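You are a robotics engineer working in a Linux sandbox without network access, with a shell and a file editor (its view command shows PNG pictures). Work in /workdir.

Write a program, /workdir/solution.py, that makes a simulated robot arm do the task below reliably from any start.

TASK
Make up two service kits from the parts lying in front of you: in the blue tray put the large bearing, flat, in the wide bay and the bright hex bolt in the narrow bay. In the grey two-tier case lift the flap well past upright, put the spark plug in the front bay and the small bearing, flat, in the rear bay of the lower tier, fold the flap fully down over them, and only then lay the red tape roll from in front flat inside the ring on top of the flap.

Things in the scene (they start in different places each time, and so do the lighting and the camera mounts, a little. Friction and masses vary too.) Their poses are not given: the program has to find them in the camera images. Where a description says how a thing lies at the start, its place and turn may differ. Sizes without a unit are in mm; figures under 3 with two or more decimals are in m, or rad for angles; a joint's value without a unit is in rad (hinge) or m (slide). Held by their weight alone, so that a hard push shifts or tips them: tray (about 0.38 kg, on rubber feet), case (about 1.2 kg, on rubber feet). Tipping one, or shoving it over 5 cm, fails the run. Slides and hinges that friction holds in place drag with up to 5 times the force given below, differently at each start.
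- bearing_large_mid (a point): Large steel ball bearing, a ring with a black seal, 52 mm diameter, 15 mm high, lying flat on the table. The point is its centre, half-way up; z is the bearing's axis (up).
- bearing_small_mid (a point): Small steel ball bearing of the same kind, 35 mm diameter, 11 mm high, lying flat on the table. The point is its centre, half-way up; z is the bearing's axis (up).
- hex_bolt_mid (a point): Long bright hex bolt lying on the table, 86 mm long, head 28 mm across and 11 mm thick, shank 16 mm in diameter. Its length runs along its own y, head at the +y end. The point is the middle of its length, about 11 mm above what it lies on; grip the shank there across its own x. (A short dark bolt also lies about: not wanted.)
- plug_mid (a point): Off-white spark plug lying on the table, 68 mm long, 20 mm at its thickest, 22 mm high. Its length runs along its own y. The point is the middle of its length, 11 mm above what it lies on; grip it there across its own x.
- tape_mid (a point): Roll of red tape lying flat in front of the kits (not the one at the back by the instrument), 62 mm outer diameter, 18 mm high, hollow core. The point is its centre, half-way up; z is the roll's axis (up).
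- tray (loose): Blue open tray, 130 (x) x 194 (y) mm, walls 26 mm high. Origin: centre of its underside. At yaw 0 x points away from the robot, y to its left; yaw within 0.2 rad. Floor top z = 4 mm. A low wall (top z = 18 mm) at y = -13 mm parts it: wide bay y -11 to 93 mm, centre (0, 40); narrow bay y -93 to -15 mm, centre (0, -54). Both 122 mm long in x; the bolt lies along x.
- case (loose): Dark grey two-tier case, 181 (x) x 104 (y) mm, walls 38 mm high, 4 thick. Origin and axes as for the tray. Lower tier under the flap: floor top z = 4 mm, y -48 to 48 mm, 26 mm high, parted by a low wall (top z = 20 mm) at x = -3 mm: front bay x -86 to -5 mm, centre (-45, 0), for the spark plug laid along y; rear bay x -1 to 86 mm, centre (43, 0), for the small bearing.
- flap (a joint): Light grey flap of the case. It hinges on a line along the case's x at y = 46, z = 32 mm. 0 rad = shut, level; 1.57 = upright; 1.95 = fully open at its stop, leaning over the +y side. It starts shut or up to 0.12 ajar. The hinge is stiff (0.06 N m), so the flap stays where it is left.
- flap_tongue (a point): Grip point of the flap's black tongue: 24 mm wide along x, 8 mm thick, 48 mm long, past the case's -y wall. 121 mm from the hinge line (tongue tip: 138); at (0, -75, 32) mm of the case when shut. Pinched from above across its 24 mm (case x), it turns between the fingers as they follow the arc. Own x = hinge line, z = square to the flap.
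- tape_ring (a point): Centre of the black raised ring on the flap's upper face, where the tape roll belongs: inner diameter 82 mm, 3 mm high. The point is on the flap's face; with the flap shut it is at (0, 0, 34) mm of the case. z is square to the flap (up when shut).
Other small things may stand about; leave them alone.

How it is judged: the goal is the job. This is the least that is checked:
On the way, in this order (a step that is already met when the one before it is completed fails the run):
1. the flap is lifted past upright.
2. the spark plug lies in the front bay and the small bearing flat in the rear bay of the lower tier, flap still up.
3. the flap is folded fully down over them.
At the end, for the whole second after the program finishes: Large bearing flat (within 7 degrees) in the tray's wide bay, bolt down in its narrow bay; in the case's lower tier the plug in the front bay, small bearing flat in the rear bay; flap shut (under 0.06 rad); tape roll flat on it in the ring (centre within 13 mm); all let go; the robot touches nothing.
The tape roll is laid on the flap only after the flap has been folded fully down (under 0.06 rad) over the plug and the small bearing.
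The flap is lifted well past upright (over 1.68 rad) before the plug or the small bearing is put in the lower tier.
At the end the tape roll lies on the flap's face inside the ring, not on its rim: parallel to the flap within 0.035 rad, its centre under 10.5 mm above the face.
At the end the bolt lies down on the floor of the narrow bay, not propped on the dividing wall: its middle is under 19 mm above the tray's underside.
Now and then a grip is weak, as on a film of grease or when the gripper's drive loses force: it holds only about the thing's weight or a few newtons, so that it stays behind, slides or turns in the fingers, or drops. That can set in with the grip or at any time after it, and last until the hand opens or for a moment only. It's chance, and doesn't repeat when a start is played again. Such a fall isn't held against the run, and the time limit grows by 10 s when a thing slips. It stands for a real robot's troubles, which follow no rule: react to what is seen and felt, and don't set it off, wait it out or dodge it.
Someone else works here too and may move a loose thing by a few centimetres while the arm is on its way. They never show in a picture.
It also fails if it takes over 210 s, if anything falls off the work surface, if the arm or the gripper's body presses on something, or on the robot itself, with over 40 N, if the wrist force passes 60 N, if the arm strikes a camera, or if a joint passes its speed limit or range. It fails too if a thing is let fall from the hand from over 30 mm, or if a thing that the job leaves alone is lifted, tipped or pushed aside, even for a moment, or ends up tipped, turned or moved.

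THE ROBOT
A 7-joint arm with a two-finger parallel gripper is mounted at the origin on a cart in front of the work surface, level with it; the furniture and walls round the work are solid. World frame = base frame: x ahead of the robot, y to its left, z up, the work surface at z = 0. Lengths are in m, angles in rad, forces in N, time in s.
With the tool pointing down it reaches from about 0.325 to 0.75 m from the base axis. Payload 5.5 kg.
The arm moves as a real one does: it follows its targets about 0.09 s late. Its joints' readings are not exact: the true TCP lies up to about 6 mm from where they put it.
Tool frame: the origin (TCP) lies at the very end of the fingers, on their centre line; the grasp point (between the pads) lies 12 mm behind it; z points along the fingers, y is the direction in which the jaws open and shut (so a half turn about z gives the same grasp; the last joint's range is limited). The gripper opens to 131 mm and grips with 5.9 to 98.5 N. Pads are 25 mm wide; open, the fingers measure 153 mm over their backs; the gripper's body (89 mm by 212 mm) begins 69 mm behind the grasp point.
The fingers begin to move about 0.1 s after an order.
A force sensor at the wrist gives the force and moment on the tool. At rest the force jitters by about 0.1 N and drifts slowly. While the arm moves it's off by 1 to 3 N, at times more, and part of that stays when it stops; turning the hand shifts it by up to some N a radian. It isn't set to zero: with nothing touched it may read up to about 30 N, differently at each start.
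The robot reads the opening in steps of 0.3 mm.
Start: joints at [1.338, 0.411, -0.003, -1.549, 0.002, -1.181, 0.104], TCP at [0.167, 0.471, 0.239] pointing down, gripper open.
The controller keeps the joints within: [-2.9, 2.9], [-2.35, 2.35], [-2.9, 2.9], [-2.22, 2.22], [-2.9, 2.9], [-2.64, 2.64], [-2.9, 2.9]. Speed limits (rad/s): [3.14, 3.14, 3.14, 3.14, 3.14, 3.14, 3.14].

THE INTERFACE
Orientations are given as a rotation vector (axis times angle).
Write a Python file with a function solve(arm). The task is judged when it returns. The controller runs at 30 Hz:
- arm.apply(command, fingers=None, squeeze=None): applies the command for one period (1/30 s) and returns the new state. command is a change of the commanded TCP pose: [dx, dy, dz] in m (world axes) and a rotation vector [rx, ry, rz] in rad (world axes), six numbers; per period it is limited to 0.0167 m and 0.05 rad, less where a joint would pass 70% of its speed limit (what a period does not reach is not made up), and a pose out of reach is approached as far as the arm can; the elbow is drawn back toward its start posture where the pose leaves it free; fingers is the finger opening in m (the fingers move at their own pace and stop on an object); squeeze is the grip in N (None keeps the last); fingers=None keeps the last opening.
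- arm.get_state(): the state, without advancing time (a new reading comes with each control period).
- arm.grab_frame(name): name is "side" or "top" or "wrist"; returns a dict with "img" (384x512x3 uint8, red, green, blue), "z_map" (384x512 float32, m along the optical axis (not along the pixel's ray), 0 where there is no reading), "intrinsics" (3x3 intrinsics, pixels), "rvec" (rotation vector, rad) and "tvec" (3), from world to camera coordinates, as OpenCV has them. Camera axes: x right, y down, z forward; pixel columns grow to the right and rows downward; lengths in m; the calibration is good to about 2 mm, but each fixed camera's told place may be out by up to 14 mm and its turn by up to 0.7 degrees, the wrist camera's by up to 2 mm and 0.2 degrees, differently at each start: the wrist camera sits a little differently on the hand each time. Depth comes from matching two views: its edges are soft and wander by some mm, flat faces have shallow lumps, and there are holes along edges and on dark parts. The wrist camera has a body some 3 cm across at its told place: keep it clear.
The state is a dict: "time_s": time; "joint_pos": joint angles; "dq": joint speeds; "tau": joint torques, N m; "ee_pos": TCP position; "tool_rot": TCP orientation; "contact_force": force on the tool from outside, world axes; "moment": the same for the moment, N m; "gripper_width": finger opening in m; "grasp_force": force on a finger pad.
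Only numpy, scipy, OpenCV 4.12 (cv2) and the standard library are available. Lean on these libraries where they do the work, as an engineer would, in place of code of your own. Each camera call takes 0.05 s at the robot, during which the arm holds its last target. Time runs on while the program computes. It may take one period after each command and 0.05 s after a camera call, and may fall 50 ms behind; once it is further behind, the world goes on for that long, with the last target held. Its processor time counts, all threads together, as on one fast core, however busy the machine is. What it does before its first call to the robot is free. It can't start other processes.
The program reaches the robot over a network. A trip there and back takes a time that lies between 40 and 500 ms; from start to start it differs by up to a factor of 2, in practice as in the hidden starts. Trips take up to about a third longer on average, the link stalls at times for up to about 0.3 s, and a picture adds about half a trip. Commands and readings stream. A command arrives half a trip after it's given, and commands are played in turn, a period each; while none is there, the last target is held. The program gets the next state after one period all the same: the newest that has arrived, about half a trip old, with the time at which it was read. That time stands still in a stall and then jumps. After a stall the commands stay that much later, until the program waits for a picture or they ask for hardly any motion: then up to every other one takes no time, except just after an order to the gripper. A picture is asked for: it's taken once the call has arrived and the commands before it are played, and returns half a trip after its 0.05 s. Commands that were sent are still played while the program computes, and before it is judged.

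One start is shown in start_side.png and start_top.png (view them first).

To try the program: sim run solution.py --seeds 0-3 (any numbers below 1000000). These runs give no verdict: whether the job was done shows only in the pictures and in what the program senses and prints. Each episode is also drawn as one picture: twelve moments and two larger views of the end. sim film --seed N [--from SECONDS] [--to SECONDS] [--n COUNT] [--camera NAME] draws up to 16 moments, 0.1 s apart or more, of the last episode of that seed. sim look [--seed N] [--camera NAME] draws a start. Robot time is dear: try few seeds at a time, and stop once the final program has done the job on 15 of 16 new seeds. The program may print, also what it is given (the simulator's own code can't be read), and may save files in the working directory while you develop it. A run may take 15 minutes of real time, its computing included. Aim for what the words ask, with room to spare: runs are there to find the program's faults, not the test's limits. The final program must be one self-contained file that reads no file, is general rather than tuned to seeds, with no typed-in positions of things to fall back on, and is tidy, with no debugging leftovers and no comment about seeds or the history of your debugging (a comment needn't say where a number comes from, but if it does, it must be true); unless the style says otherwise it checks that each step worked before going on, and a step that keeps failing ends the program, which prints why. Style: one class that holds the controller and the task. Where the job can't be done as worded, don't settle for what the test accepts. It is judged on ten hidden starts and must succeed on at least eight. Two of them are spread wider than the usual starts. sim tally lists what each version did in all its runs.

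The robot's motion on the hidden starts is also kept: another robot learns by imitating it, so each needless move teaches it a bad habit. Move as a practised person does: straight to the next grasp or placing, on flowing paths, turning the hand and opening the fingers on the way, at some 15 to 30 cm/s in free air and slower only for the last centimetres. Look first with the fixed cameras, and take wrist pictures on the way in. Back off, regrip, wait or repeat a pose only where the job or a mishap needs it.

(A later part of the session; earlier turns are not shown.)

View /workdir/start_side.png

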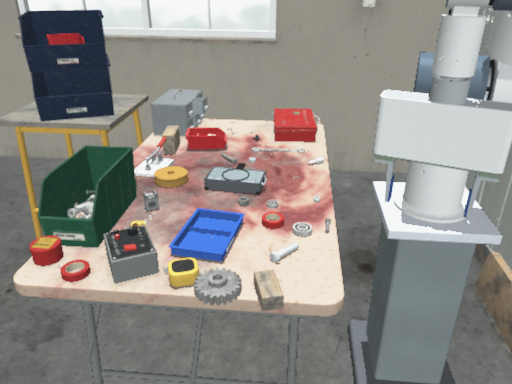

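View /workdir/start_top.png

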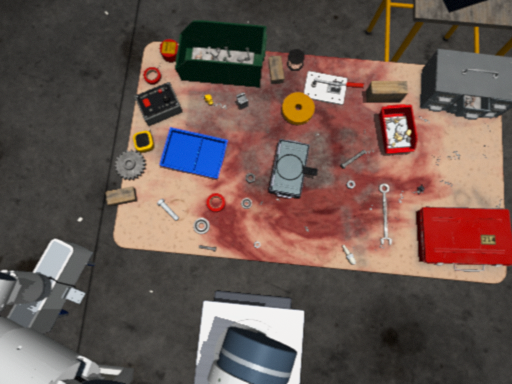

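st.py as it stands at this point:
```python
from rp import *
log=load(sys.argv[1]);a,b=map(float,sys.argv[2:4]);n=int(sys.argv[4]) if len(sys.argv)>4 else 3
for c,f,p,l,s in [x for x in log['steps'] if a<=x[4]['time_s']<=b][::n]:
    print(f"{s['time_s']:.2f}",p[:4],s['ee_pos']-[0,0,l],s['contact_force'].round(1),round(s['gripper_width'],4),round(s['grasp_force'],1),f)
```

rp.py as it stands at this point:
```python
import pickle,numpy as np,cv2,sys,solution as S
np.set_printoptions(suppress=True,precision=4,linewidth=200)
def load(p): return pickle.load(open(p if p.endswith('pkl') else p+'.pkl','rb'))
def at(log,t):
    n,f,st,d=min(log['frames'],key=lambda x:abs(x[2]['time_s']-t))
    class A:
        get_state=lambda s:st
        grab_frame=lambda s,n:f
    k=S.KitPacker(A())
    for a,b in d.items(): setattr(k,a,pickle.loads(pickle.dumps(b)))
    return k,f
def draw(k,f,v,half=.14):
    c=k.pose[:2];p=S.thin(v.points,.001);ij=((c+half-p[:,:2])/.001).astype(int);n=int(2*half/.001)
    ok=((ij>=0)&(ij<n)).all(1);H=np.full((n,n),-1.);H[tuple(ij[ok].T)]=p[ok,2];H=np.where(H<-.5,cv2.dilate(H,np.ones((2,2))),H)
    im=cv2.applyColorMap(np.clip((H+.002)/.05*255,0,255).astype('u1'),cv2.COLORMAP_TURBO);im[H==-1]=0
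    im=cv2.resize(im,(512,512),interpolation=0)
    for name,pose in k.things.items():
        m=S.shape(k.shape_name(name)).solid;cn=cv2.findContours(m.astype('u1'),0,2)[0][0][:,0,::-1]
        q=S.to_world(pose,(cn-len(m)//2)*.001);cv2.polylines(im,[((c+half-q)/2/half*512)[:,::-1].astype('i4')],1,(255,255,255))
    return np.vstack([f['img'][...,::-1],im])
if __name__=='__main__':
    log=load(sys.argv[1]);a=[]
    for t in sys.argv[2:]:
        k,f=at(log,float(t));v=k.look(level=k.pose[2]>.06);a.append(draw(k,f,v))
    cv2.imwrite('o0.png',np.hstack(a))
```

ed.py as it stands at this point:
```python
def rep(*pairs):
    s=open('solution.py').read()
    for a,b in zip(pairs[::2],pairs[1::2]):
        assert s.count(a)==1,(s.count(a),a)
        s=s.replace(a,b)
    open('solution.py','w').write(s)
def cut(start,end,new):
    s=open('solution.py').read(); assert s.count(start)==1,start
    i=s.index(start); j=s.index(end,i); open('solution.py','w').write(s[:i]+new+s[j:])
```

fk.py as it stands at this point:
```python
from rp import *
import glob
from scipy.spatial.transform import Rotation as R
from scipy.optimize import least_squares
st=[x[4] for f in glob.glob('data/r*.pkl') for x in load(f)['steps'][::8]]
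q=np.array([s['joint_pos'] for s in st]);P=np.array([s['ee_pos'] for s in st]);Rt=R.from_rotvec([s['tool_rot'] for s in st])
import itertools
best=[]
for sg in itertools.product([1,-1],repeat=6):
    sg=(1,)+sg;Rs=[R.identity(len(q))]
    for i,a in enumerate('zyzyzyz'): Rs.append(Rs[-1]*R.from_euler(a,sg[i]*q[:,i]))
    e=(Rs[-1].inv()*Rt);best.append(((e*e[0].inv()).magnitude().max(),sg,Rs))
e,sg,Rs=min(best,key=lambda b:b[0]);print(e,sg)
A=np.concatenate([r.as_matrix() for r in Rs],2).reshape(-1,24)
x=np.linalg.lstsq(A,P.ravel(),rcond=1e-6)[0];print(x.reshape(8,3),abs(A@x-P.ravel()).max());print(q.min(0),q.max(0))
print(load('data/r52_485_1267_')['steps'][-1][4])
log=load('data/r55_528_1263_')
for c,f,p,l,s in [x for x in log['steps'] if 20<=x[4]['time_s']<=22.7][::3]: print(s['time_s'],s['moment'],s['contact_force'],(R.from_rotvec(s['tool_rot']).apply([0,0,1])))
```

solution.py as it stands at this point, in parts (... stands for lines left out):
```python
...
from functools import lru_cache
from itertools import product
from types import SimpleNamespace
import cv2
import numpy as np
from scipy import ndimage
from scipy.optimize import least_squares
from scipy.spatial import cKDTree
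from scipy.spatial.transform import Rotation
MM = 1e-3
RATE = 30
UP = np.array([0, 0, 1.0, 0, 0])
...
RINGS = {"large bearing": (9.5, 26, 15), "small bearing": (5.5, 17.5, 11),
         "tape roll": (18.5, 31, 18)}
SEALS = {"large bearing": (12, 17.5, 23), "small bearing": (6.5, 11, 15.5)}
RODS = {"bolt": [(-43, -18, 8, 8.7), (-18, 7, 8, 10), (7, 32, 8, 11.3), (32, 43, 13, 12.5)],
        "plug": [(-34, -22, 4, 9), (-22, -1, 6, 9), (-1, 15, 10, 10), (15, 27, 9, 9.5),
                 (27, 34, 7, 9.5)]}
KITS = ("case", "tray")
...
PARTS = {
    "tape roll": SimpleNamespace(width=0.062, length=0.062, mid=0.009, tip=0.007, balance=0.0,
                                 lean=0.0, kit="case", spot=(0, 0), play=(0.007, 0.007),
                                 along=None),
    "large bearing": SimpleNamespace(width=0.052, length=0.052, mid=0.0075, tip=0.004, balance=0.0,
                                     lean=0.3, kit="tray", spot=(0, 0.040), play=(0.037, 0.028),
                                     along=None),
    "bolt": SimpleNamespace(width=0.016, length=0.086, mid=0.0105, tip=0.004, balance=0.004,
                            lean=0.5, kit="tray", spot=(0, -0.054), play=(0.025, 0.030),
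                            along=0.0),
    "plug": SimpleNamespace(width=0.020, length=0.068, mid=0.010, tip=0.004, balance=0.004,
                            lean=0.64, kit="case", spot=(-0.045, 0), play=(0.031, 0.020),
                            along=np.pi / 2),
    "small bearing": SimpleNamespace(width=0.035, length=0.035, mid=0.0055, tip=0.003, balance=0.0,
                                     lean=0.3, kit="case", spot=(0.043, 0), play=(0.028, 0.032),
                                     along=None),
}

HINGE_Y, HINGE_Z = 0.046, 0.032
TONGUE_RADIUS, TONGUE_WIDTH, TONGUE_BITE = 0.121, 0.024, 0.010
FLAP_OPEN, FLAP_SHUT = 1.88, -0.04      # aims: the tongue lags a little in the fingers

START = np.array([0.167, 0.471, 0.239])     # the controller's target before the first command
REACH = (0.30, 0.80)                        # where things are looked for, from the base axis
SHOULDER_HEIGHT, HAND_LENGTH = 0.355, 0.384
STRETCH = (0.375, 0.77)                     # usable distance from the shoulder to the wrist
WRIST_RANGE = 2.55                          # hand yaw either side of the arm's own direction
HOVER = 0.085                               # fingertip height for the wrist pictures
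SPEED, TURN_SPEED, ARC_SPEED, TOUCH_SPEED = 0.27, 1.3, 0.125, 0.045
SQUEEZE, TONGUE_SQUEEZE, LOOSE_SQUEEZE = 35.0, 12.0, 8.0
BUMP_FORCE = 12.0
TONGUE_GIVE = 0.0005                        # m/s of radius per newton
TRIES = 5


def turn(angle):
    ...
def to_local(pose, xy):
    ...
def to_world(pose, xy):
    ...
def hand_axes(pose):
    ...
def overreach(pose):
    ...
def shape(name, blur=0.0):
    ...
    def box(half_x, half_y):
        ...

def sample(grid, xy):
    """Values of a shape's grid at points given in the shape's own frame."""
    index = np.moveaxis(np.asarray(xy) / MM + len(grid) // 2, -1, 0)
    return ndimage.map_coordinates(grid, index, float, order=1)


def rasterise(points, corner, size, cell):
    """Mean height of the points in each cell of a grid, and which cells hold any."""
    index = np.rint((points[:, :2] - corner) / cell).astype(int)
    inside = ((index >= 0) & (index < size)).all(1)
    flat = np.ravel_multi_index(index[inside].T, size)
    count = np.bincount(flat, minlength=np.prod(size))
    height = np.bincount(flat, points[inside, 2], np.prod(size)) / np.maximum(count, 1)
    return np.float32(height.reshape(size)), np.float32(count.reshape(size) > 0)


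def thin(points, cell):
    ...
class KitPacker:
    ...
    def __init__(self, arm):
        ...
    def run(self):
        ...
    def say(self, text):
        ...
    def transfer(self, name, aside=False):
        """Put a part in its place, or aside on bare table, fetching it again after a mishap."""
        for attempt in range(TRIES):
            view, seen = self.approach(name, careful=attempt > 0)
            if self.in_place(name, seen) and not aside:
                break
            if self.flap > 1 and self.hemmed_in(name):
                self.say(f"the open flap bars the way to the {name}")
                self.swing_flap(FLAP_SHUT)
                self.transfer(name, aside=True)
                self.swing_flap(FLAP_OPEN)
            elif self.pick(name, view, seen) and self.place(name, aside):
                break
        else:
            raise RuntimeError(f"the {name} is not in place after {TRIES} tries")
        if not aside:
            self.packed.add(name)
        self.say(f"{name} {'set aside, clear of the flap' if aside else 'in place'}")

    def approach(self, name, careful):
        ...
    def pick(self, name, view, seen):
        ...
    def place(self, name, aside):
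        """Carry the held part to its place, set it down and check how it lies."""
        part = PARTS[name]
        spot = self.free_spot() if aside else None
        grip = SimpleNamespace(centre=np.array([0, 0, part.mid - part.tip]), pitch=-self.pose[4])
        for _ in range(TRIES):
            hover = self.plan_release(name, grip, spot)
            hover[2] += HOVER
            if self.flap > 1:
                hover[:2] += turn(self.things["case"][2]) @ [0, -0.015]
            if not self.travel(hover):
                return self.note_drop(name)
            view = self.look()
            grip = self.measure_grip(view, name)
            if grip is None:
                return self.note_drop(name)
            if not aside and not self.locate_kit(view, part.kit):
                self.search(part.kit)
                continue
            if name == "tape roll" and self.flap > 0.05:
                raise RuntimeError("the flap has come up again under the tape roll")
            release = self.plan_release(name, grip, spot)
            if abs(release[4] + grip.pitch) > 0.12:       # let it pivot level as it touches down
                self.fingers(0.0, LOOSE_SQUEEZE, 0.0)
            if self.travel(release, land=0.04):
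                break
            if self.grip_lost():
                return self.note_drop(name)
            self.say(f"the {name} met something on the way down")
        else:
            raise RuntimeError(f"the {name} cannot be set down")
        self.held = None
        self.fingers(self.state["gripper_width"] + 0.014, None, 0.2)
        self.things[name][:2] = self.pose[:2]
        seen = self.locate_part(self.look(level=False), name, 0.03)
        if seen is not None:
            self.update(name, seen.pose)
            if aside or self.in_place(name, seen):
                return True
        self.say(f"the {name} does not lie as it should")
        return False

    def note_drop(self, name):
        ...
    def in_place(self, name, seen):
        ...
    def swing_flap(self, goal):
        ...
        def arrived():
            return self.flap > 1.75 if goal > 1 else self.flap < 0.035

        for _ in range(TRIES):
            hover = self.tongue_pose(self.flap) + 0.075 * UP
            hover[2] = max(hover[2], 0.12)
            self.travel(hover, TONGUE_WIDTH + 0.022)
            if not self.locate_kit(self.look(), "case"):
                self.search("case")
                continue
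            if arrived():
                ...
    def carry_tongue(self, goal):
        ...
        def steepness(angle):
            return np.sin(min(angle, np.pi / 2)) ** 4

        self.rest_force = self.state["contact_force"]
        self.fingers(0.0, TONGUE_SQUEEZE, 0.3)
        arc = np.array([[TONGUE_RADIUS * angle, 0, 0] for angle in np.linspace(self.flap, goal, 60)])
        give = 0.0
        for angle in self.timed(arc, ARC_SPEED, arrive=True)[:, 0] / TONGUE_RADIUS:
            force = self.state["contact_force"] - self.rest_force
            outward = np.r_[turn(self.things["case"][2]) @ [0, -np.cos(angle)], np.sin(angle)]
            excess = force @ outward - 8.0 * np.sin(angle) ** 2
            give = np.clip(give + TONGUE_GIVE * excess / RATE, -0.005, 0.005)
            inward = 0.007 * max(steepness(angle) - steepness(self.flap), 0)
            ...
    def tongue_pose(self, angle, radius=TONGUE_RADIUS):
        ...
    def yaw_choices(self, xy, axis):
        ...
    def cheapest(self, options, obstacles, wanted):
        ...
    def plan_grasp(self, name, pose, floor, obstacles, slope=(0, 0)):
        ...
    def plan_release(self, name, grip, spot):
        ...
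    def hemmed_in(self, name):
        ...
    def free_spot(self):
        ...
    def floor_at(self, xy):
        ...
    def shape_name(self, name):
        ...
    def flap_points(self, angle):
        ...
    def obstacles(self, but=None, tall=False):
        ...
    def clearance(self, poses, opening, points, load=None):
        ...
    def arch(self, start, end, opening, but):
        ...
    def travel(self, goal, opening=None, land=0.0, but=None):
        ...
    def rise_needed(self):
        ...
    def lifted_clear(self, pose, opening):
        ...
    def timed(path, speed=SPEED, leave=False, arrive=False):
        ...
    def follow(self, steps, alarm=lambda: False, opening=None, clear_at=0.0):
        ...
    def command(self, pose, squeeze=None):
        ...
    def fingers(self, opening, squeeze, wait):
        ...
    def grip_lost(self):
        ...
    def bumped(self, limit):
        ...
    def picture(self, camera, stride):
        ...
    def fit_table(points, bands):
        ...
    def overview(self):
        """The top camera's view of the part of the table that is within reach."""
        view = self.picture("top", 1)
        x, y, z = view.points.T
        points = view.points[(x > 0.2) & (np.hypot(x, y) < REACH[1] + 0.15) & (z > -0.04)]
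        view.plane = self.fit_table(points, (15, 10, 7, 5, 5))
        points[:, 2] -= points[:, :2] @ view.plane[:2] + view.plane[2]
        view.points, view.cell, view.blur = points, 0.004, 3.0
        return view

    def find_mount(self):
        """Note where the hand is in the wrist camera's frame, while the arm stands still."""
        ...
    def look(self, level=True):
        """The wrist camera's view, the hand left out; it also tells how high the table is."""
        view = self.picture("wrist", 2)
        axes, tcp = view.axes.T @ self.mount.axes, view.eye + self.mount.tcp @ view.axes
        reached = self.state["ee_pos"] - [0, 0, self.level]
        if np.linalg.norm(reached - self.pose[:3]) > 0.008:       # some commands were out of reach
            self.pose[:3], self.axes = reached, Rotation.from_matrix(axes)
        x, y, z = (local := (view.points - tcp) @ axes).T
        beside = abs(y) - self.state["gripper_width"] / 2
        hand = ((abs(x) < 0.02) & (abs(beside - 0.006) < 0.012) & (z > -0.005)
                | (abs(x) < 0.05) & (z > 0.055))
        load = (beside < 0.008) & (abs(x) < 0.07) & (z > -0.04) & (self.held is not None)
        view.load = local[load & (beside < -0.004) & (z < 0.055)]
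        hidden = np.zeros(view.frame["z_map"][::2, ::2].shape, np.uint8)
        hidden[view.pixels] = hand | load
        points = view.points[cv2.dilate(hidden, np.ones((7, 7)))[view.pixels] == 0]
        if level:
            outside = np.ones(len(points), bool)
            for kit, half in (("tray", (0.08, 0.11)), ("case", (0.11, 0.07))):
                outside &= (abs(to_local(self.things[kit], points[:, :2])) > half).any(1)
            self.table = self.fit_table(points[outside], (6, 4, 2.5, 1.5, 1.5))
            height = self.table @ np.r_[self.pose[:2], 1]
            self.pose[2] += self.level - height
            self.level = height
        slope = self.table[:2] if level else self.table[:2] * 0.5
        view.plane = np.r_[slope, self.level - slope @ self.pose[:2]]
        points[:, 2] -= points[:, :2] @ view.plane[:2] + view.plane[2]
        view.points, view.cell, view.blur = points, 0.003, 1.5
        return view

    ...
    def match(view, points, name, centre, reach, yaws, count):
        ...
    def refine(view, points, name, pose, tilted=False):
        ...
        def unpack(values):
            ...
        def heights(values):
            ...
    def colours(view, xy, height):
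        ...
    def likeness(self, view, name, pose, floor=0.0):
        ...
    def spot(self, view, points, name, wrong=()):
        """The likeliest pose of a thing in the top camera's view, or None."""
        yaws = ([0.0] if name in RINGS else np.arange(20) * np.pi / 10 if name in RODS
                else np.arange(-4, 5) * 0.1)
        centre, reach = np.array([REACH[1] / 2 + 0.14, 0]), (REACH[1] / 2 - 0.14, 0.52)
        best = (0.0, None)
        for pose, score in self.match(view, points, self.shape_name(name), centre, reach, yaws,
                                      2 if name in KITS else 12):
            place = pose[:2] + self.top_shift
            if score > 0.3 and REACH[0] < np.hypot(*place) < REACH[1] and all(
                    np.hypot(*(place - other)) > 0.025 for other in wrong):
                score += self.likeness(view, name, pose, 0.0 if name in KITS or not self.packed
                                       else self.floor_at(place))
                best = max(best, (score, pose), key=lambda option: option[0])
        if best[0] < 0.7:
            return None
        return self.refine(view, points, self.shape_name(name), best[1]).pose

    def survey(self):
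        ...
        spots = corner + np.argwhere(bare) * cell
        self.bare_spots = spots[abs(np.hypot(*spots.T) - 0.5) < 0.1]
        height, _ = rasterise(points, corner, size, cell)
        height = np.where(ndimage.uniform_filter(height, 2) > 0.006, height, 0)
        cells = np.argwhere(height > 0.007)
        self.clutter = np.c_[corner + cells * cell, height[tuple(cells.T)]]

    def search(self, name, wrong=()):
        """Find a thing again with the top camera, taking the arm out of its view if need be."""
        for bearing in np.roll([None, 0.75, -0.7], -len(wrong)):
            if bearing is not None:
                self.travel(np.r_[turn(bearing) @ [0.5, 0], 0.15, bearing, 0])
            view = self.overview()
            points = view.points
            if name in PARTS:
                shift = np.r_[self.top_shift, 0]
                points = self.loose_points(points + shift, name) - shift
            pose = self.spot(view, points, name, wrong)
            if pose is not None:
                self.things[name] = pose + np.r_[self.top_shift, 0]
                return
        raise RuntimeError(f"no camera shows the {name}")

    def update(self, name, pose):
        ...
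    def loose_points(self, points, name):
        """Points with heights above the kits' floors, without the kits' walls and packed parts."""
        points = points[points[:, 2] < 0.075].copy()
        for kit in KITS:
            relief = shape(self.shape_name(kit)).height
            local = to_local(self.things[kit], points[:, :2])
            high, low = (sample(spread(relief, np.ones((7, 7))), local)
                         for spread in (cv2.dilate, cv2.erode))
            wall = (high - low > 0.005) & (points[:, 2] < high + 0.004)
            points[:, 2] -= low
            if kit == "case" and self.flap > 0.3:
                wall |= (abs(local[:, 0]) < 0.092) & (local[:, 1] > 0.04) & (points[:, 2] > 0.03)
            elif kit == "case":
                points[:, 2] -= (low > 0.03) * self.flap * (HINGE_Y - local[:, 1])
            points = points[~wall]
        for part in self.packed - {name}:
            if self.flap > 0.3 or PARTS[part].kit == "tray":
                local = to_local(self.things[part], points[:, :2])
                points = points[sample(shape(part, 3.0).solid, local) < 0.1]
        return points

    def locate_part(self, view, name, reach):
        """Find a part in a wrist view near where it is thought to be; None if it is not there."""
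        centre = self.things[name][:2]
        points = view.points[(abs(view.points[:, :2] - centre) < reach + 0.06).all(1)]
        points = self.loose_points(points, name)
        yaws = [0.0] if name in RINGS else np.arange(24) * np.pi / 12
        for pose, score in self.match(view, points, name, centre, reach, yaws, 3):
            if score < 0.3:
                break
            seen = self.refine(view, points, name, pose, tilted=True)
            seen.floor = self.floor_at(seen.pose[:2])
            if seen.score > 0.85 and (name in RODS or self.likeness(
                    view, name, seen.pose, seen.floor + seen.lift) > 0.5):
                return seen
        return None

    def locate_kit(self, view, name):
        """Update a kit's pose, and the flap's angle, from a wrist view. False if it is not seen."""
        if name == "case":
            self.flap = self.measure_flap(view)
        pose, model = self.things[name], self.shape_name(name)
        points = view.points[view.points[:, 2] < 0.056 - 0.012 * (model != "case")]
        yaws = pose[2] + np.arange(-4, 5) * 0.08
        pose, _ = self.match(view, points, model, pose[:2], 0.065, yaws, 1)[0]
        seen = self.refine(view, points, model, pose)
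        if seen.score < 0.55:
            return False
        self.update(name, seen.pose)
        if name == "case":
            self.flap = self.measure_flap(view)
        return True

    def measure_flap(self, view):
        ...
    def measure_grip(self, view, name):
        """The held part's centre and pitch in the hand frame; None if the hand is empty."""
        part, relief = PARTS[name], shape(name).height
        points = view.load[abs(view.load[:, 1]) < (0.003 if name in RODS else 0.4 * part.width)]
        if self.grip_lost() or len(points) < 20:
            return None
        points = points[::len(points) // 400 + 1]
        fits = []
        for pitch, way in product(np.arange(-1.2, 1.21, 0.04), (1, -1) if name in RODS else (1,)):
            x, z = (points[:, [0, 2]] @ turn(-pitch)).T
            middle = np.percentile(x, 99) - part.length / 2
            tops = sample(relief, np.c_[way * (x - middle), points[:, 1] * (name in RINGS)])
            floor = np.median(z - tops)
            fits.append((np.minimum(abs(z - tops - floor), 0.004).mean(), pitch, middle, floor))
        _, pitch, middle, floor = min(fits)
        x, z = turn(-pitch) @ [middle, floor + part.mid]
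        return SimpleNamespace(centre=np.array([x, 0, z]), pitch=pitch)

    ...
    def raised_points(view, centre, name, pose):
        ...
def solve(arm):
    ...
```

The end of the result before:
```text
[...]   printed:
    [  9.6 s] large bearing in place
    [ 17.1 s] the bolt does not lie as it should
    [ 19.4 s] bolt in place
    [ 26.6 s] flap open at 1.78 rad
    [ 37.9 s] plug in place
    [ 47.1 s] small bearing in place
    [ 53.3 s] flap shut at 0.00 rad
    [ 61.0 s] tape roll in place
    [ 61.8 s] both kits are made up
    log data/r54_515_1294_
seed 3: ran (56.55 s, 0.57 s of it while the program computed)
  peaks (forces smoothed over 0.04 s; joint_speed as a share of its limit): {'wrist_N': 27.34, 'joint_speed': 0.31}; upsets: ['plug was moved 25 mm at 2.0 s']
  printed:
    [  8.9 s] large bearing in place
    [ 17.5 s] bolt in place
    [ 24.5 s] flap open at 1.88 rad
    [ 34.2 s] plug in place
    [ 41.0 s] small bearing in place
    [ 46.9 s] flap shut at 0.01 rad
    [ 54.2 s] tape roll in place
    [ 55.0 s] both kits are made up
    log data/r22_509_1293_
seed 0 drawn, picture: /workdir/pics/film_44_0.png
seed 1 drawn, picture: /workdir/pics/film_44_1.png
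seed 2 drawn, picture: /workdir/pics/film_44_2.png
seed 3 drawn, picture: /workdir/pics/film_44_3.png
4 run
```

```bash
cd /workdir; f(){ grep -v -E " likeness | arch | look |plan_" data/$1.txt | awk -v a=$2 -v b=$3 '$1>=a&&$1<=b' | cut -c1-200; }; f r52_485_1267_ 20 48; f r54_515_1294_ 14 27; python3 st.py data/r52_485_1267_ 22.8 25.8 4;echo; python3 st.py data/r54_515_1294_ 23.4 26.4 4; python3 rp.py data/r52_485_1267_ 26 40.3; cp o0.png o1.png;  python3 rp.py data/r54_515_1294_ 15.5 17.1 26.6;  python3 -c "
import cv2,numpy as np;cv2.imwrite('o0.png',np.hstack([cv2.imread('o1.png'),cv2.imread('o0.png')]))"
```

View /workdir/o0.png

```text
 21.71 measure_flap [] -> 0.019 [0ms]
 21.71 refine ['case'] -> {pose=[0.5519, 0.2785, 0.1961] lift=0.000 slope=[0.0, 0.0] score=0.949} [4ms]
 21.71 measure_flap [] -> 0.019 [0ms]
 21.71 locate_kit ['case'] -> True [28ms]
 26.03 measure_flap [] -> 1.868 [0ms]
 26.03 measure_flap [] -> 1.868 [0ms]
 26.03 refine ['open case'] -> {pose=[0.5567, 0.2866, 0.2041] lift=0.000 slope=[0.0, 0.0] score=0.622} [8ms]
 26.03 measure_flap [] -> 1.767 [0ms]
 26.03 locate_kit ['case'] -> True [28ms]
 26.03 say ['flap open at 1.77 rad'] -> None [0ms]
 29.45 refine ['plug'] -> {pose=[0.4957, -0.1408, 0.1799] lift=0.000 slope=[0.0183, 0.0] score=0.981} [8ms]
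 29.45 locate_part ['plug'] -> {pose=[0.4957, -0.1408, 0.1799] lift=0.000 slope=[0.0183, 0.0] score=0.981 floor=0.000} [20ms]
 29.45 hemmed_in ['plug'] -> False [0ms]
 33.75 measure_grip ['plug'] -> {centre=[-0.0024, 0.0, 0.005] pitch=0.000} [8ms]
 33.75 measure_flap [] -> 1.767 [4ms]
 33.75 refine ['open case'] -> {pose=[0.5563, 0.2865, 0.2078] lift=0.000 slope=[0.0, 0.0] score=0.711} [4ms]
 33.75 measure_flap [] -> 1.767 [4ms]
 33.75 locate_kit ['case'] -> True [32ms]
 35.37 refine ['plug'] -> {pose=[0.5151, 0.2776, 4.9251] lift=0.000 slope=[0.0123, 0.0] score=0.974} [4ms]
 35.37 locate_part ['plug'] -> {pose=[0.5151, 0.2776, 4.9251] lift=0.000 slope=[0.0123, 0.0] score=0.974 floor=0.004} [26ms]
 35.37 say ['plug in place'] -> None [0ms]
 37.42 refine ['small bearing'] -> {pose=[0.4988, 0.0468, 0.0] lift=-0.000 slope=[0.0246, -0.002] score=0.953} [4ms]
 37.42 locate_part ['small bearing'] -> {pose=[0.4988, 0.0468, 0.0] lift=-0.000 slope=[0.0246, -0.002] score=0.953 floor=0.000} [12ms]
 37.42 hemmed_in ['small bearing'] -> False [0ms]
 40.98 measure_grip ['small bearing'] -> {centre=[0.0003, 0.0, 0.0022] pitch=0.000} [4ms]
 40.98 measure_flap [] -> 1.767 [0ms]
 40.98 refine ['open case'] -> {pose=[0.5567, 0.2857, 0.1942] lift=0.000 slope=[0.0, 0.0] score=0.521} [8ms]
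 40.98 locate_kit ['case'] -> False [28ms]
 47.73 say ['stopped: no camera shows the case'] -> None [0ms]
 15.32 measure_grip ['bolt'] -> {centre=[0.003, 0.0, 0.0055] pitch=0.000} [12ms]
 15.32 refine ['tray'] -> {pose=[0.7075, 0.1354, 0.1759] lift=0.000 slope=[0.0, 0.0] score=0.786} [4ms]
 15.32 locate_kit ['tray'] -> True [27ms]
 17.07 refine ['bolt'] -> {pose=[0.7014, 0.0815, 0.1241] lift=0.001 slope=[-0.2078, 0.0] score=0.949} [8ms]
 17.07 locate_part ['bolt'] -> {pose=[0.7014, 0.0815, 0.1241] lift=0.001 slope=[-0.2078, 0.0] score=0.949 floor=0.004} [32ms]
 17.07 say ['the bolt does not lie as it should'] -> None [0ms]
 18.33 refine ['tray'] -> {pose=[0.7076, 0.1356, 0.1765] lift=0.000 slope=[0.0, 0.0] score=0.637} [4ms]
 18.33 locate_kit ['tray'] -> True [32ms]
 18.33 refine ['bolt'] -> {pose=[0.7166, 0.0849, 3.3058] lift=0.001 slope=[0.0089, 0.0] score=0.975} [11ms]
 18.33 locate_part ['bolt'] -> {pose=[0.7166, 0.0849, 3.3058] lift=0.001 slope=[0.0089, 0.0] score=0.975 floor=0.004} [23ms]
 19.42 refine ['tray'] -> {pose=[0.7074, 0.1356, 0.1741] lift=0.000 slope=[0.0, 0.0] score=0.637} [8ms]
 19.42 locate_kit ['tray'] -> True [32ms]
 19.42 refine ['bolt'] -> {pose=[0.7167, 0.0847, 3.3079] lift=0.000 slope=[0.0034, 0.0] score=0.974} [12ms]
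 19.42 locate_part ['bolt'] -> {pose=[0.7167, 0.0847, 3.3079] lift=0.000 slope=[0.0034, 0.0] score=0.974 floor=0.004} [20ms]
 19.42 say ['bolt in place'] -> None [0ms]
 19.42 hemmed_in ['plug'] -> False [0ms]
 19.42 hemmed_in ['small bearing'] -> False [0ms]
 22.26 measure_flap [] -> 0.121 [4ms]
 22.26 refine ['case'] -> {pose=[0.6432, -0.119, -0.1559] lift=0.000 slope=[0.0, 0.0] score=0.863} [8ms]
 22.26 measure_flap [] -> 0.112 [0ms]
 22.26 locate_kit ['case'] -> True [32ms]
 26.65 measure_flap [] -> 1.871 [0ms]
 26.65 measure_flap [] -> 1.871 [4ms]
 26.65 refine ['open case'] -> {pose=[0.6491, -0.1133, -0.157] lift=0.000 slope=[0.0, 0.0] score=0.662} [4ms]
 26.65 measure_flap [] -> 1.775 [0ms]
 26.65 locate_kit ['case'] -> True [28ms]
 26.65 say ['flap open at 1.78 rad'] -> None [0ms]
22.82 [ 0.5665  0.2049  0.0243 -1.3747] [0.5665 0.2051 0.0298] [ 0.1 -4.8 -2.5] 0.0461 0.0 0.0
22.93 [ 0.5665  0.2049  0.0243 -1.3747] [0.5665 0.2052 0.0253] [ 0.2 -4.5 -2.3] 0.0461 0.0 0.0
23.07 [ 0.5665  0.2049  0.0243 -1.3747] [0.5667 0.2051 0.0237] [ 0.1 -4.6 -2.3] 0.0461 0.0 0.0
23.22 [ 0.5665  0.205   0.0248 -1.3747] [0.5657 0.2047 0.022 ] [ 0.4 -4.8 -2.3] 0.035 0.0 0.0
23.33 [ 0.5664  0.2053  0.0309 -1.3747] [0.5641 0.2041 0.0205] [-2.3 -4.5 -1.1] 0.0238 12.0 0.0
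23.48 [ 0.5661  0.2071  0.045  -1.3747] [0.5644 0.2043 0.0217] [-3.5 -6.5 -5.3] 0.0241 12.0 0.0
23.58 [ 0.5652  0.2114  0.061  -1.3747] [0.5662 0.205  0.0248] [-3.7 -6.2 -6.7] 0.0241 12.0 0.0
23.75 [ 0.5639  0.2181  0.0761 -1.3747] [0.5654 0.2063 0.0397] [ 0.6 -4.4 -6.3] 0.0238 12.0 0.0
23.88 [ 0.5621  0.227   0.0899 -1.3747] [0.5646 0.209  0.0556] [-2.1 -1.8 -6.8] 0.0238 12.0 0.0
24.02 [ 0.5599  0.238   0.1019 -1.3747] [0.5643 0.2139 0.0725] [-1.7 -4.1 -6.8] 0.0238 12.0 0.0
24.13 [ 0.5574  0.2506  0.112  -1.3747] [0.5629 0.2211 0.0851] [-3.  -7.7 -4.1] 0.0238 12.0 0.0
24.28 [ 0.5547  0.2642  0.12   -1.3747] [0.5612 0.2339 0.0995] [ 0.1 -9.8 -3.3] 0.0238 12.0 0.0
24.42 [ 0.5519  0.2786  0.126  -1.3747] [0.559  0.247  0.1101] [  0.5 -10.1  -2.4] 0.0238 12.0 0.0
24.52 [ 0.5489  0.2934  0.1299 -1.3747] [0.5569 0.2581 0.1172] [  1.7 -10.1  -1.7] 0.0238 12.0 0.0
24.63 [ 0.5459  0.3084  0.132  -1.3747] [0.5547 0.2694 0.1231] [ -0.2 -10.5  -0. ] 0.0238 12.0 0.0
24.76 [ 0.543   0.3233  0.1325 -1.3747] [0.5523 0.2822 0.1286] [  1.1 -11.9   4.9] 0.0238 12.0 0.0
24.93 [ 0.5402  0.3374  0.1316 -1.3747] [0.5483 0.3025 0.1348] [ -2.  -10.9   5.3] 0.0238 12.0 0.0
25.07 [ 0.538   0.3484  0.1294 -1.3747] [0.5448 0.3203 0.138 ] [-3.3 -9.5  5.5] 0.0238 12.0 0.0
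25.21 [ 0.5368  0.3546  0.1277 -1.3747] [0.5419 0.335  0.1382] [-5.2 -9.  10.2] 0.0238 12.0 0.0
25.35 [ 0.5364  0.3565  0.1273 -1.3747] [0.539  0.3492 0.1364] [-6.3 -6.7 12.3] 0.0238 12.0 0.0
25.46 [ 0.5364  0.3567  0.1276 -1.3747] [0.5376 0.3565 0.1347] [-6.2 -5.7 12.9] 0.0238 12.0 0.04
25.57 [ 0.5364  0.3567  0.1276 -1.3747] [0.5369 0.3599 0.1337] [-5.7 -5.2 12.2] 0.0238 12.0 0.04

23.41 [ 0.6317 -0.1924  0.0355 -1.7267] [ 0.6316 -0.1924  0.038 ] [-0.3 -2.  -9.1] 0.0461 0.0 0.0
23.55 [ 0.6317 -0.1924  0.0355 -1.7267] [ 0.6318 -0.1924  0.0353] [-0.4 -2.4 -8.4] 0.0461 0.0 0.0
23.70 [ 0.6317 -0.1923  0.0361 -1.7267] [ 0.6308 -0.1921  0.0331] [-0.5 -2.1 -8.3] 0.0434 0.0 0.0
23.81 [ 0.6318 -0.1914  0.0421 -1.7267] [ 0.6293 -0.1918  0.0316] [-6.5 -1.1 -5.8] 0.0238 12.0 0.0
23.98 [ 0.6323 -0.1882  0.0559 -1.7267] [ 0.6295 -0.1917  0.0325] [ -4.2  -1.9 -11.8] 0.0238 12.0 0.0
24.10 [ 0.6333 -0.1823  0.0714 -1.7267] [ 0.6308 -0.1916  0.0352] [ -4.2  -1.5 -12.9] 0.0238 12.0 0.0
24.24 [ 0.6346 -0.174   0.0857 -1.7267] [ 0.6321 -0.1898  0.0461] [ -0.2  -1.9 -12.7] 0.0238 12.0 0.0
24.36 [ 0.6362 -0.1637  0.0984 -1.7267] [ 0.6313 -0.1869  0.0597] [ -0.7   0.4 -14.4] 0.0238 12.0 0.0
24.48 [ 0.6381 -0.1514  0.109  -1.7267] [ 0.6317 -0.1827  0.0739] [ -1.4  -1.4 -12.4] 0.0238 12.0 0.0
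24.64 [ 0.6402 -0.1379  0.1176 -1.7267] [ 0.634  -0.1714  0.0916] [ -2.8  -4.6 -12.2] 0.0238 12.0 0.0
24.73 [ 0.6425 -0.1236  0.1241 -1.7267] [ 0.6358 -0.1637  0.1002] [ -3.2  -5.8 -12.3] 0.0238 12.0 0.0
24.90 [ 0.6448 -0.1087  0.1285 -1.7267] [ 0.6392 -0.1474  0.1131] [-2.7 -5.6 -8.7] 0.0238 12.0 0.0
25.02 [ 0.6472 -0.0937  0.1311 -1.7267] [ 0.6414 -0.1353  0.1202] [-2.6 -6.2 -6.9] 0.0238 12.0 0.0
25.06 [ 0.6496 -0.0787  0.1321 -1.7267] [ 0.6422 -0.131   0.1225] [-3.8 -7.7 -5.6] 0.0238 12.0 0.0
25.30 [ 0.6519 -0.0641  0.1316 -1.7267] [ 0.6463 -0.1055  0.1319] [-5.4 -8.3  1.8] 0.0238 12.0 0.0
25.44 [ 0.6538 -0.0518  0.1299 -1.7267] [ 0.6483 -0.0935  0.134 ] [-5.6 -8.9  4. ] 0.0238 12.0 0.0
25.57 [ 0.655  -0.0438  0.1283 -1.7267] [ 0.6509 -0.0775  0.1349] [-6.3 -6.1  7. ] 0.0238 12.0 0.0
25.69 [ 0.6555 -0.0406  0.1278 -1.7267] [ 0.6531 -0.0632  0.1342] [-3.9 -4.4  2.8] 0.0238 12.0 0.0
25.82 [ 0.6556 -0.0402  0.1277 -1.7267] [ 0.6549 -0.0506  0.1331] [  0.2  -5.3 -11.7] 0.0238 12.0 0.04
25.95 [ 0.6556 -0.0402  0.1277 -1.7267] [ 0.6567 -0.0427  0.1325] [ -2.   -4.4 -10.8] 0.0238 12.0 0.04
```

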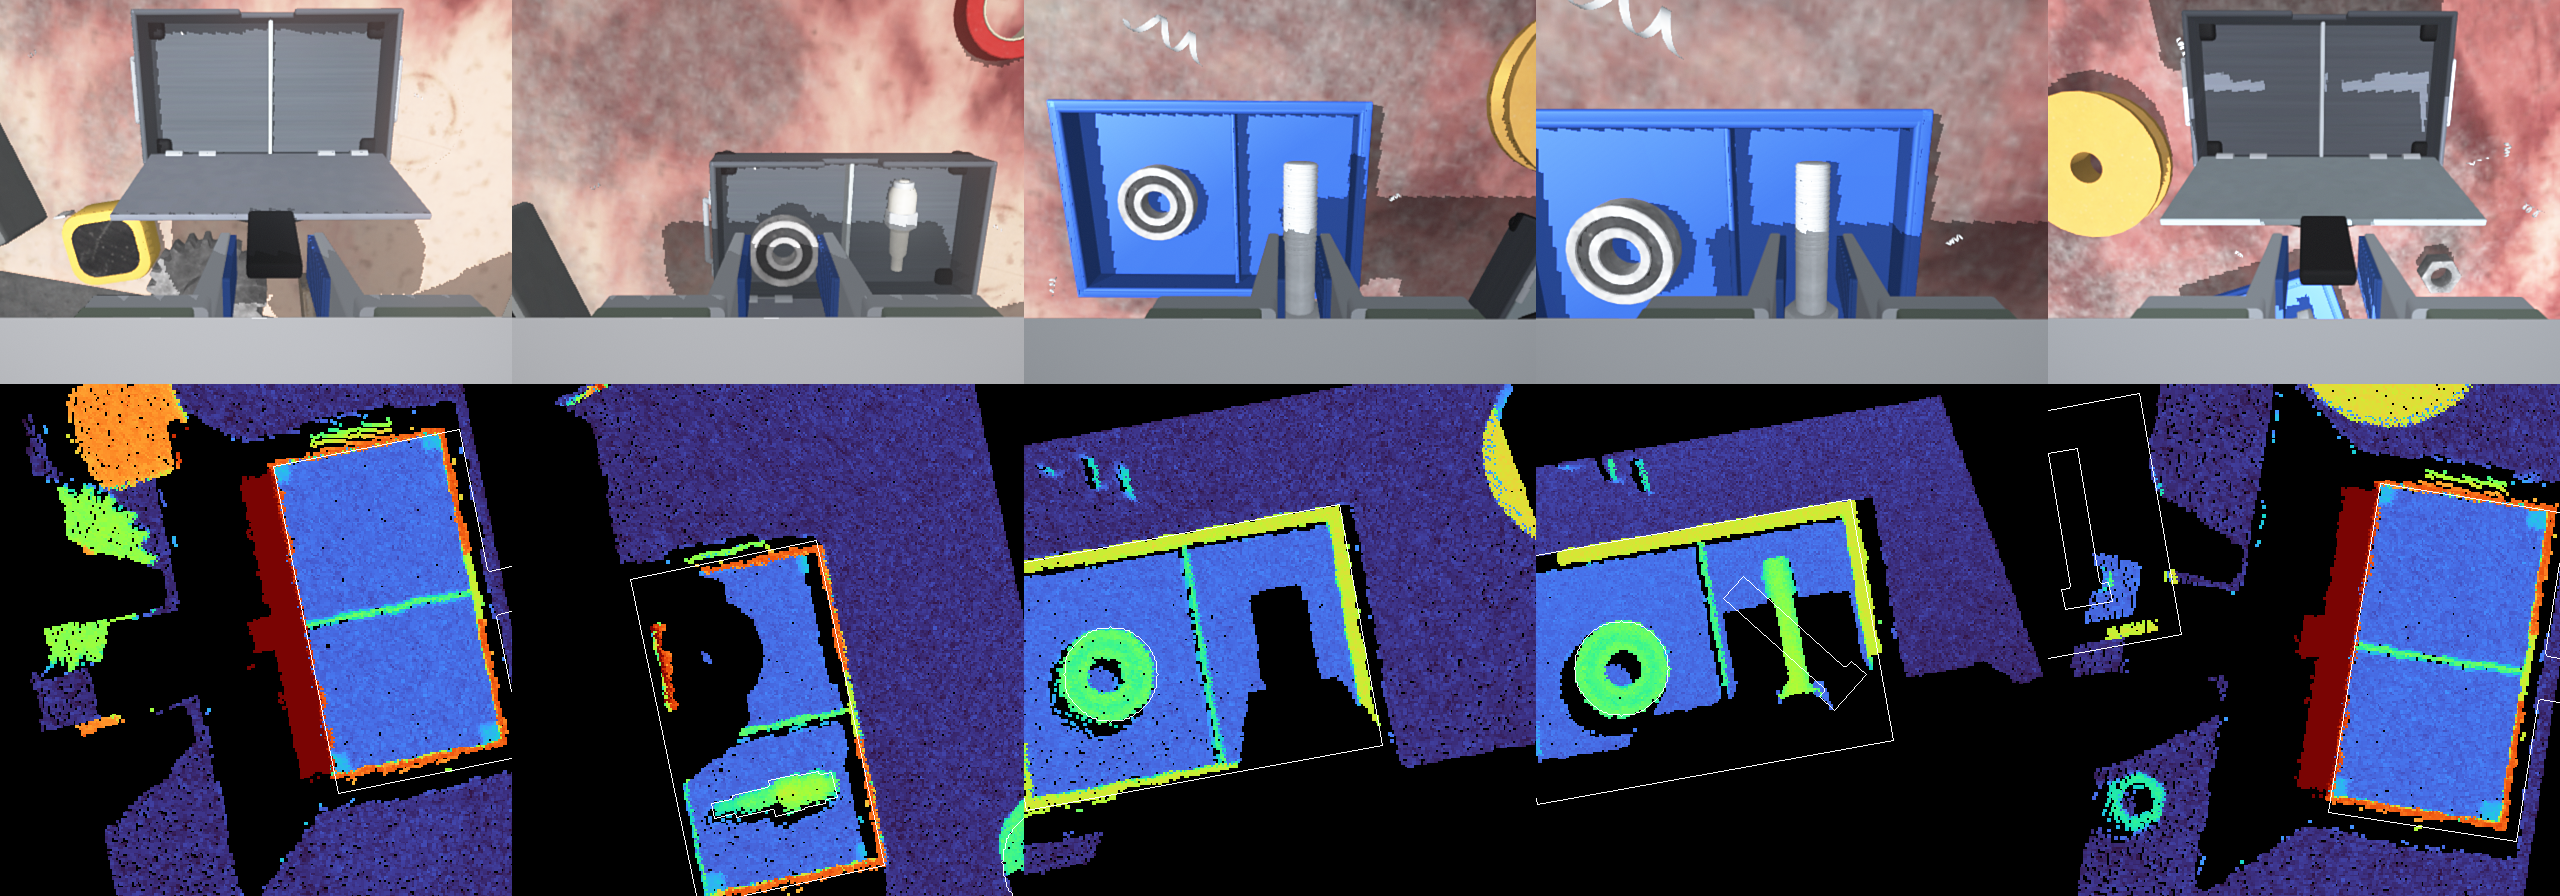

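```bash
cd /workdir; python3 - <<'E'
from ed import *
rep('1.88, -0.04 ','1.91, -0.04 ','35.0, 12.0, 8.0','35.0, 10.0, 8.0','self.flap > 1.75 if','self.flap > 1.74 if',
'return np.sin(min(angle, np.pi / 2)) ** 4','return np.interp(angle, (1.05, 1.6), (0, 1))',
'8.0 * np.sin(angle) ** 2','8.0 * steepness(angle)',
'inward = 0.007 *','inward = 0.006 *',
'''            if not aside and not self.locate_kit(view, part.kit):
                self.search(part.kit)
                continue
''','''            if not aside:
                self.find_kit(view, part.kit)
''',
'''            if not self.locate_kit(self.look(), "case"):
                self.search("case")
                continue
''','''            self.find_kit(self.look(), "case")
''',
'''        self.things[name][:2] = self.pose[:2]
        seen = self.locate_part(self.look(level=False), name, 0.03)
''','''        self.things[name] = np.r_[self.pose[:2], self.pose[3] + grip.turned]
        seen = self.locate_part(self.look(level=False), name, 0.025, 0.3)
''',
'def locate_part(self, view, name, reach):','def locate_part(self, view, name, reach, swing=np.pi):',
'yaws = [0.0] if name in RINGS else np.arange(24) * np.pi / 12','yaws = [0.0] if name in RINGS else self.things[name][2] + np.arange(-swing, swing, 0.25)',
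'.mean(), pitch, middle, floor))','.mean(), pitch, middle, floor, way))',
'_, pitch, middle, floor = min(fits)','_, pitch, middle, floor, way = min(fits)',
'pitch=pitch)','pitch=pitch, turned=np.pi * (way < 0))',
'"""Find a thing again with the top camera','"""Find a part again with the top camera',
'''            points = view.points
            if name in PARTS:
                shift = np.r_[self.top_shift, 0]
                points = self.loose_points(points + shift, name) - shift
            pose = self.spot(view, points, name, wrong)
            if pose is not None:
                self.things[name] = pose + np.r_[self.top_shift, 0]
''','''            shift = np.r_[self.top_shift, 0]
            pose = self.spot(view, self.loose_points(view.points + shift, name) - shift, name, wrong)
            if pose is not None:
                self.things[name] = pose + shift
''',
'def search(self, name, wrong=()):','def search(self, name, wrong):',
'self.match(view, points, self.shape_name(name), centre, reach, yaws,\n                                      2 if name in KITS else 12)','self.match(view, points, name, centre, reach, yaws, 12)',
'self.refine(view, points, self.shape_name(name), best[1])','self.refine(view, points, name, best[1])',
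'''                score += self.likeness(view, name, pose, 0.0 if name in KITS or not self.packed
                                       else self.floor_at(place))
''','''                score += self.likeness(view, name, pose, 0.0 if name in KITS else self.floor_at(place))
''',
'''        for part in self.packed - {name}:
''','''        return self.without_packed(points, but=name)

    def without_packed(self, points, but=None):
        for part in self.packed - {but}:
''',
'''    def locate_kit(self, view, name):''','''    def find_kit(self, view, name):
        """Locate a kit in a wrist view, or failing that in one from higher up."""
        if not self.locate_kit(view, name):
            self.travel(self.pose + 0.06 * UP)
            if not self.locate_kit(self.look(), name, 0.11):
                raise RuntimeError(f"the wrist camera does not show the {name}")

    def locate_kit(self, view, name, reach=0.065):''',
'pose[:2], 0.065, yaws, 1)[0]','pose[:2], reach, yaws, 1)[0]')
rep('''        if seen.score < 0.55:
            return False
''','''        # Points on the thin walls' sides may have any height, so judge the fit with some play.
        local = to_local(seen.pose, (points := self.without_packed(points))[:, :2])
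        high, low = height_range(model, local)
        misfit = np.maximum(points[:, 2] - high, low - points[:, 2]) > 0.006
        raised = ((points[:, 2] > 0.012) | (low > 0.012)) & (sample(shape(model).area, local) > 0.5)
        if raised.sum() < 200 or misfit[raised].mean() > 0.3:
            return False
''','''            relief = shape(self.shape_name(kit)).height
''','',
'''            high, low = (sample(spread(relief, np.ones((7, 7))), local)
                         for spread in (cv2.dilate, cv2.erode))
''','''            high, low = height_range(self.shape_name(kit), local)
''',
'''def rasterise(''','''def height_range(name, xy):
    """A shape's greatest and least height within 3 mm of points in its own frame."""
    return [sample(spread(shape(name).height, np.ones((7, 7))), xy)
            for spread in (cv2.dilate, cv2.erode)]


def rasterise(''')
E
cat > kt.py <<'E'
from rp import *
import glob
src=open('solution.py').read().replace("        if raised.sum() < 200","        self.dbg=(raised.sum(),misfit[raised].mean().round(2),round(seen.score,2),seen.pose)\n        if raised.sum() < 200");exec(src,S.__dict__)
for fn in sorted(glob.glob('data/r*.pkl')):
    log=load(fn)
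    for n,f,st,d in log['frames'][2:]:
        if n!='wrist' or d['pose'][2]<.06: continue
        for kit in S.KITS:
            if np.hypot(*(d['things'][kit][:2]-d['pose'][:2]))<.1:
                k,_=at(log,st['time_s']);v=k.look();k.locate_kit(v,kit);a=k.dbg
                e=[]
                for off in [(.04,0,0),(-.04,0,0),(0,.04,.1),(0,-.04,-.1),(.03,.03,0)]:
                    k,_=at(log,st['time_s']);k.things[kit]+=off;v=k.look();r=k.locate_kit(v,kit);e.append(f"{np.hypot(*(k.dbg[3]-a[3])[:2])*1000:.0f}/{k.dbg[1]}")
                print(fn[5:12],round(st['time_s'],1),k.shape_name(kit),d['held'],a[0],a[1],a[2],*e)
E
python3 kt.py
```

```text
r22_509 7.3 tray large bearing 1704 0.0 0.91 0/0.0 0/0.0 0/0.0 0/0.0 0/0.0
r22_509 15.9 tray bolt 3014 0.0 0.76 0/0.0 0/0.0 0/0.0 0/0.0 0/0.0
r22_509 20.3 case None 3202 0.01 0.94 0/0.01 0/0.01 0/0.01 0/0.01 0/0.01
r22_509 24.5 open case None 2262 0.03 0.72 0/0.03 0/0.03 0/0.03 91/0.69 0/0.03
r22_509 32.6 case plug 2242 0.03 0.75 86/0.87 87/0.87 81/0.89 0/0.83 89/0.87
r22_509 39.4 case small bearing 2212 0.04 0.65 46/0.84 45/0.84 46/0.84 48/0.85 46/0.83
r22_509 42.7 open case None 1246 0.06 0.63 0/0.06 0/0.06 0/0.06 44/0.91 0/0.06
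r22_509 52.7 case tape roll 5106 0.05 0.97 0/0.05 0/0.05 0/0.05 1/0.05 0/0.05
r52_485 8.0 tray large bearing 1633 0.0 0.93 0/0.0 0/0.0 0/0.0 0/0.0 0/0.0
r52_485 17.1 tray bolt 3046 0.0 0.77 0/0.0 0/0.0 0/0.0 0/0.0 0/0.0
r52_485 21.7 case None 3673 0.02 0.95 0/0.02 0/0.02 0/0.02 0/0.02 0/0.02
r52_485 26.0 open case None 2122 0.05 0.62 0/0.05 0/0.05 0/0.05 2/0.87 0/0.05
r52_485 33.8 case plug 2196 0.05 0.71 74/0.88 78/0.88 80/0.88 1/0.83 83/0.9
r52_485 41.0 case small bearing 2171 0.07 0.52 70/0.83 46/0.85 70/0.83 45/0.85 70/0.83
r54_515 7.9 tray large bearing 1608 0.0 0.91 0/0.0 0/0.0 0/0.0 0/0.0 0/0.0
r54_515 15.3 tray bolt 3150 0.0 0.79 0/0.0 0/0.0 0/0.0 0/0.0 0/0.0
r54_515 18.3 tray None 3828 0.19 0.64 0/0.19 0/0.19 0/0.19 0/0.19 0/0.19
r54_515 19.4 tray None 3831 0.2 0.64 0/0.2 0/0.2 0/0.2 0/0.2 0/0.2
r54_515 22.3 case None 3111 0.62 0.86 0/0.62 0/0.62 0/0.62 0/0.62 0/0.62
r54_515 26.6 open case None 2183 0.04 0.66 0/0.04 0/0.04 0/0.04 1/0.87 0/0.04
r54_515 36.0 case plug 2299 0.06 0.69 138/0.62 89/0.86 114/0.74 104/0.78 139/0.63
r54_515 45.4 case small bearing 2234 0.05 0.59 135/0.57 72/0.82 72/0.83 3/0.83 134/0.58
r54_515 49.0 open case None 1120 0.06 0.58 0/0.06 0/0.06 0/0.06 43/0.9 0/0.06
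r54_515 59.3 case tape roll 5615 0.04 0.98 1/0.04 1/0.03 0/0.04 0/0.04 0/0.04
r55_528 6.8 tray large bearing 1577 0.0 0.92 0/0.0 0/0.0 0/0.0 0/0.0 0/0.0
r55_528 14.5 tray bolt 3022 0.0 0.77 0/0.0 0/0.0 0/0.0 0/0.0 0/0.0
r55_528 18.9 case None 3408 0.1 0.93 0/0.1 0/0.1 0/0.1 0/0.1 0/0.1
r55_528 23.2 open case None 2379 0.04 0.68 0/0.04 0/0.04 0/0.04 95/0.5 0/0.04
r55_528 29.8 case plug 2206 0.04 0.69 1/0.83 1/0.83 88/0.86 0/0.83 91/0.86
r55_528 36.4 case small bearing 2257 0.05 0.6 71/0.81 70/0.81 69/0.82 47/0.86 70/0.82
r55_528 39.7 open case None 1273 0.06 0.58 0/0.06 0/0.06 0/0.06 51/0.91 0/0.06
r55_528 49.9 case tape roll 5346 0.04 0.98 0/0.04 1/0.04 0/0.04 0/0.04 0/0.04
```

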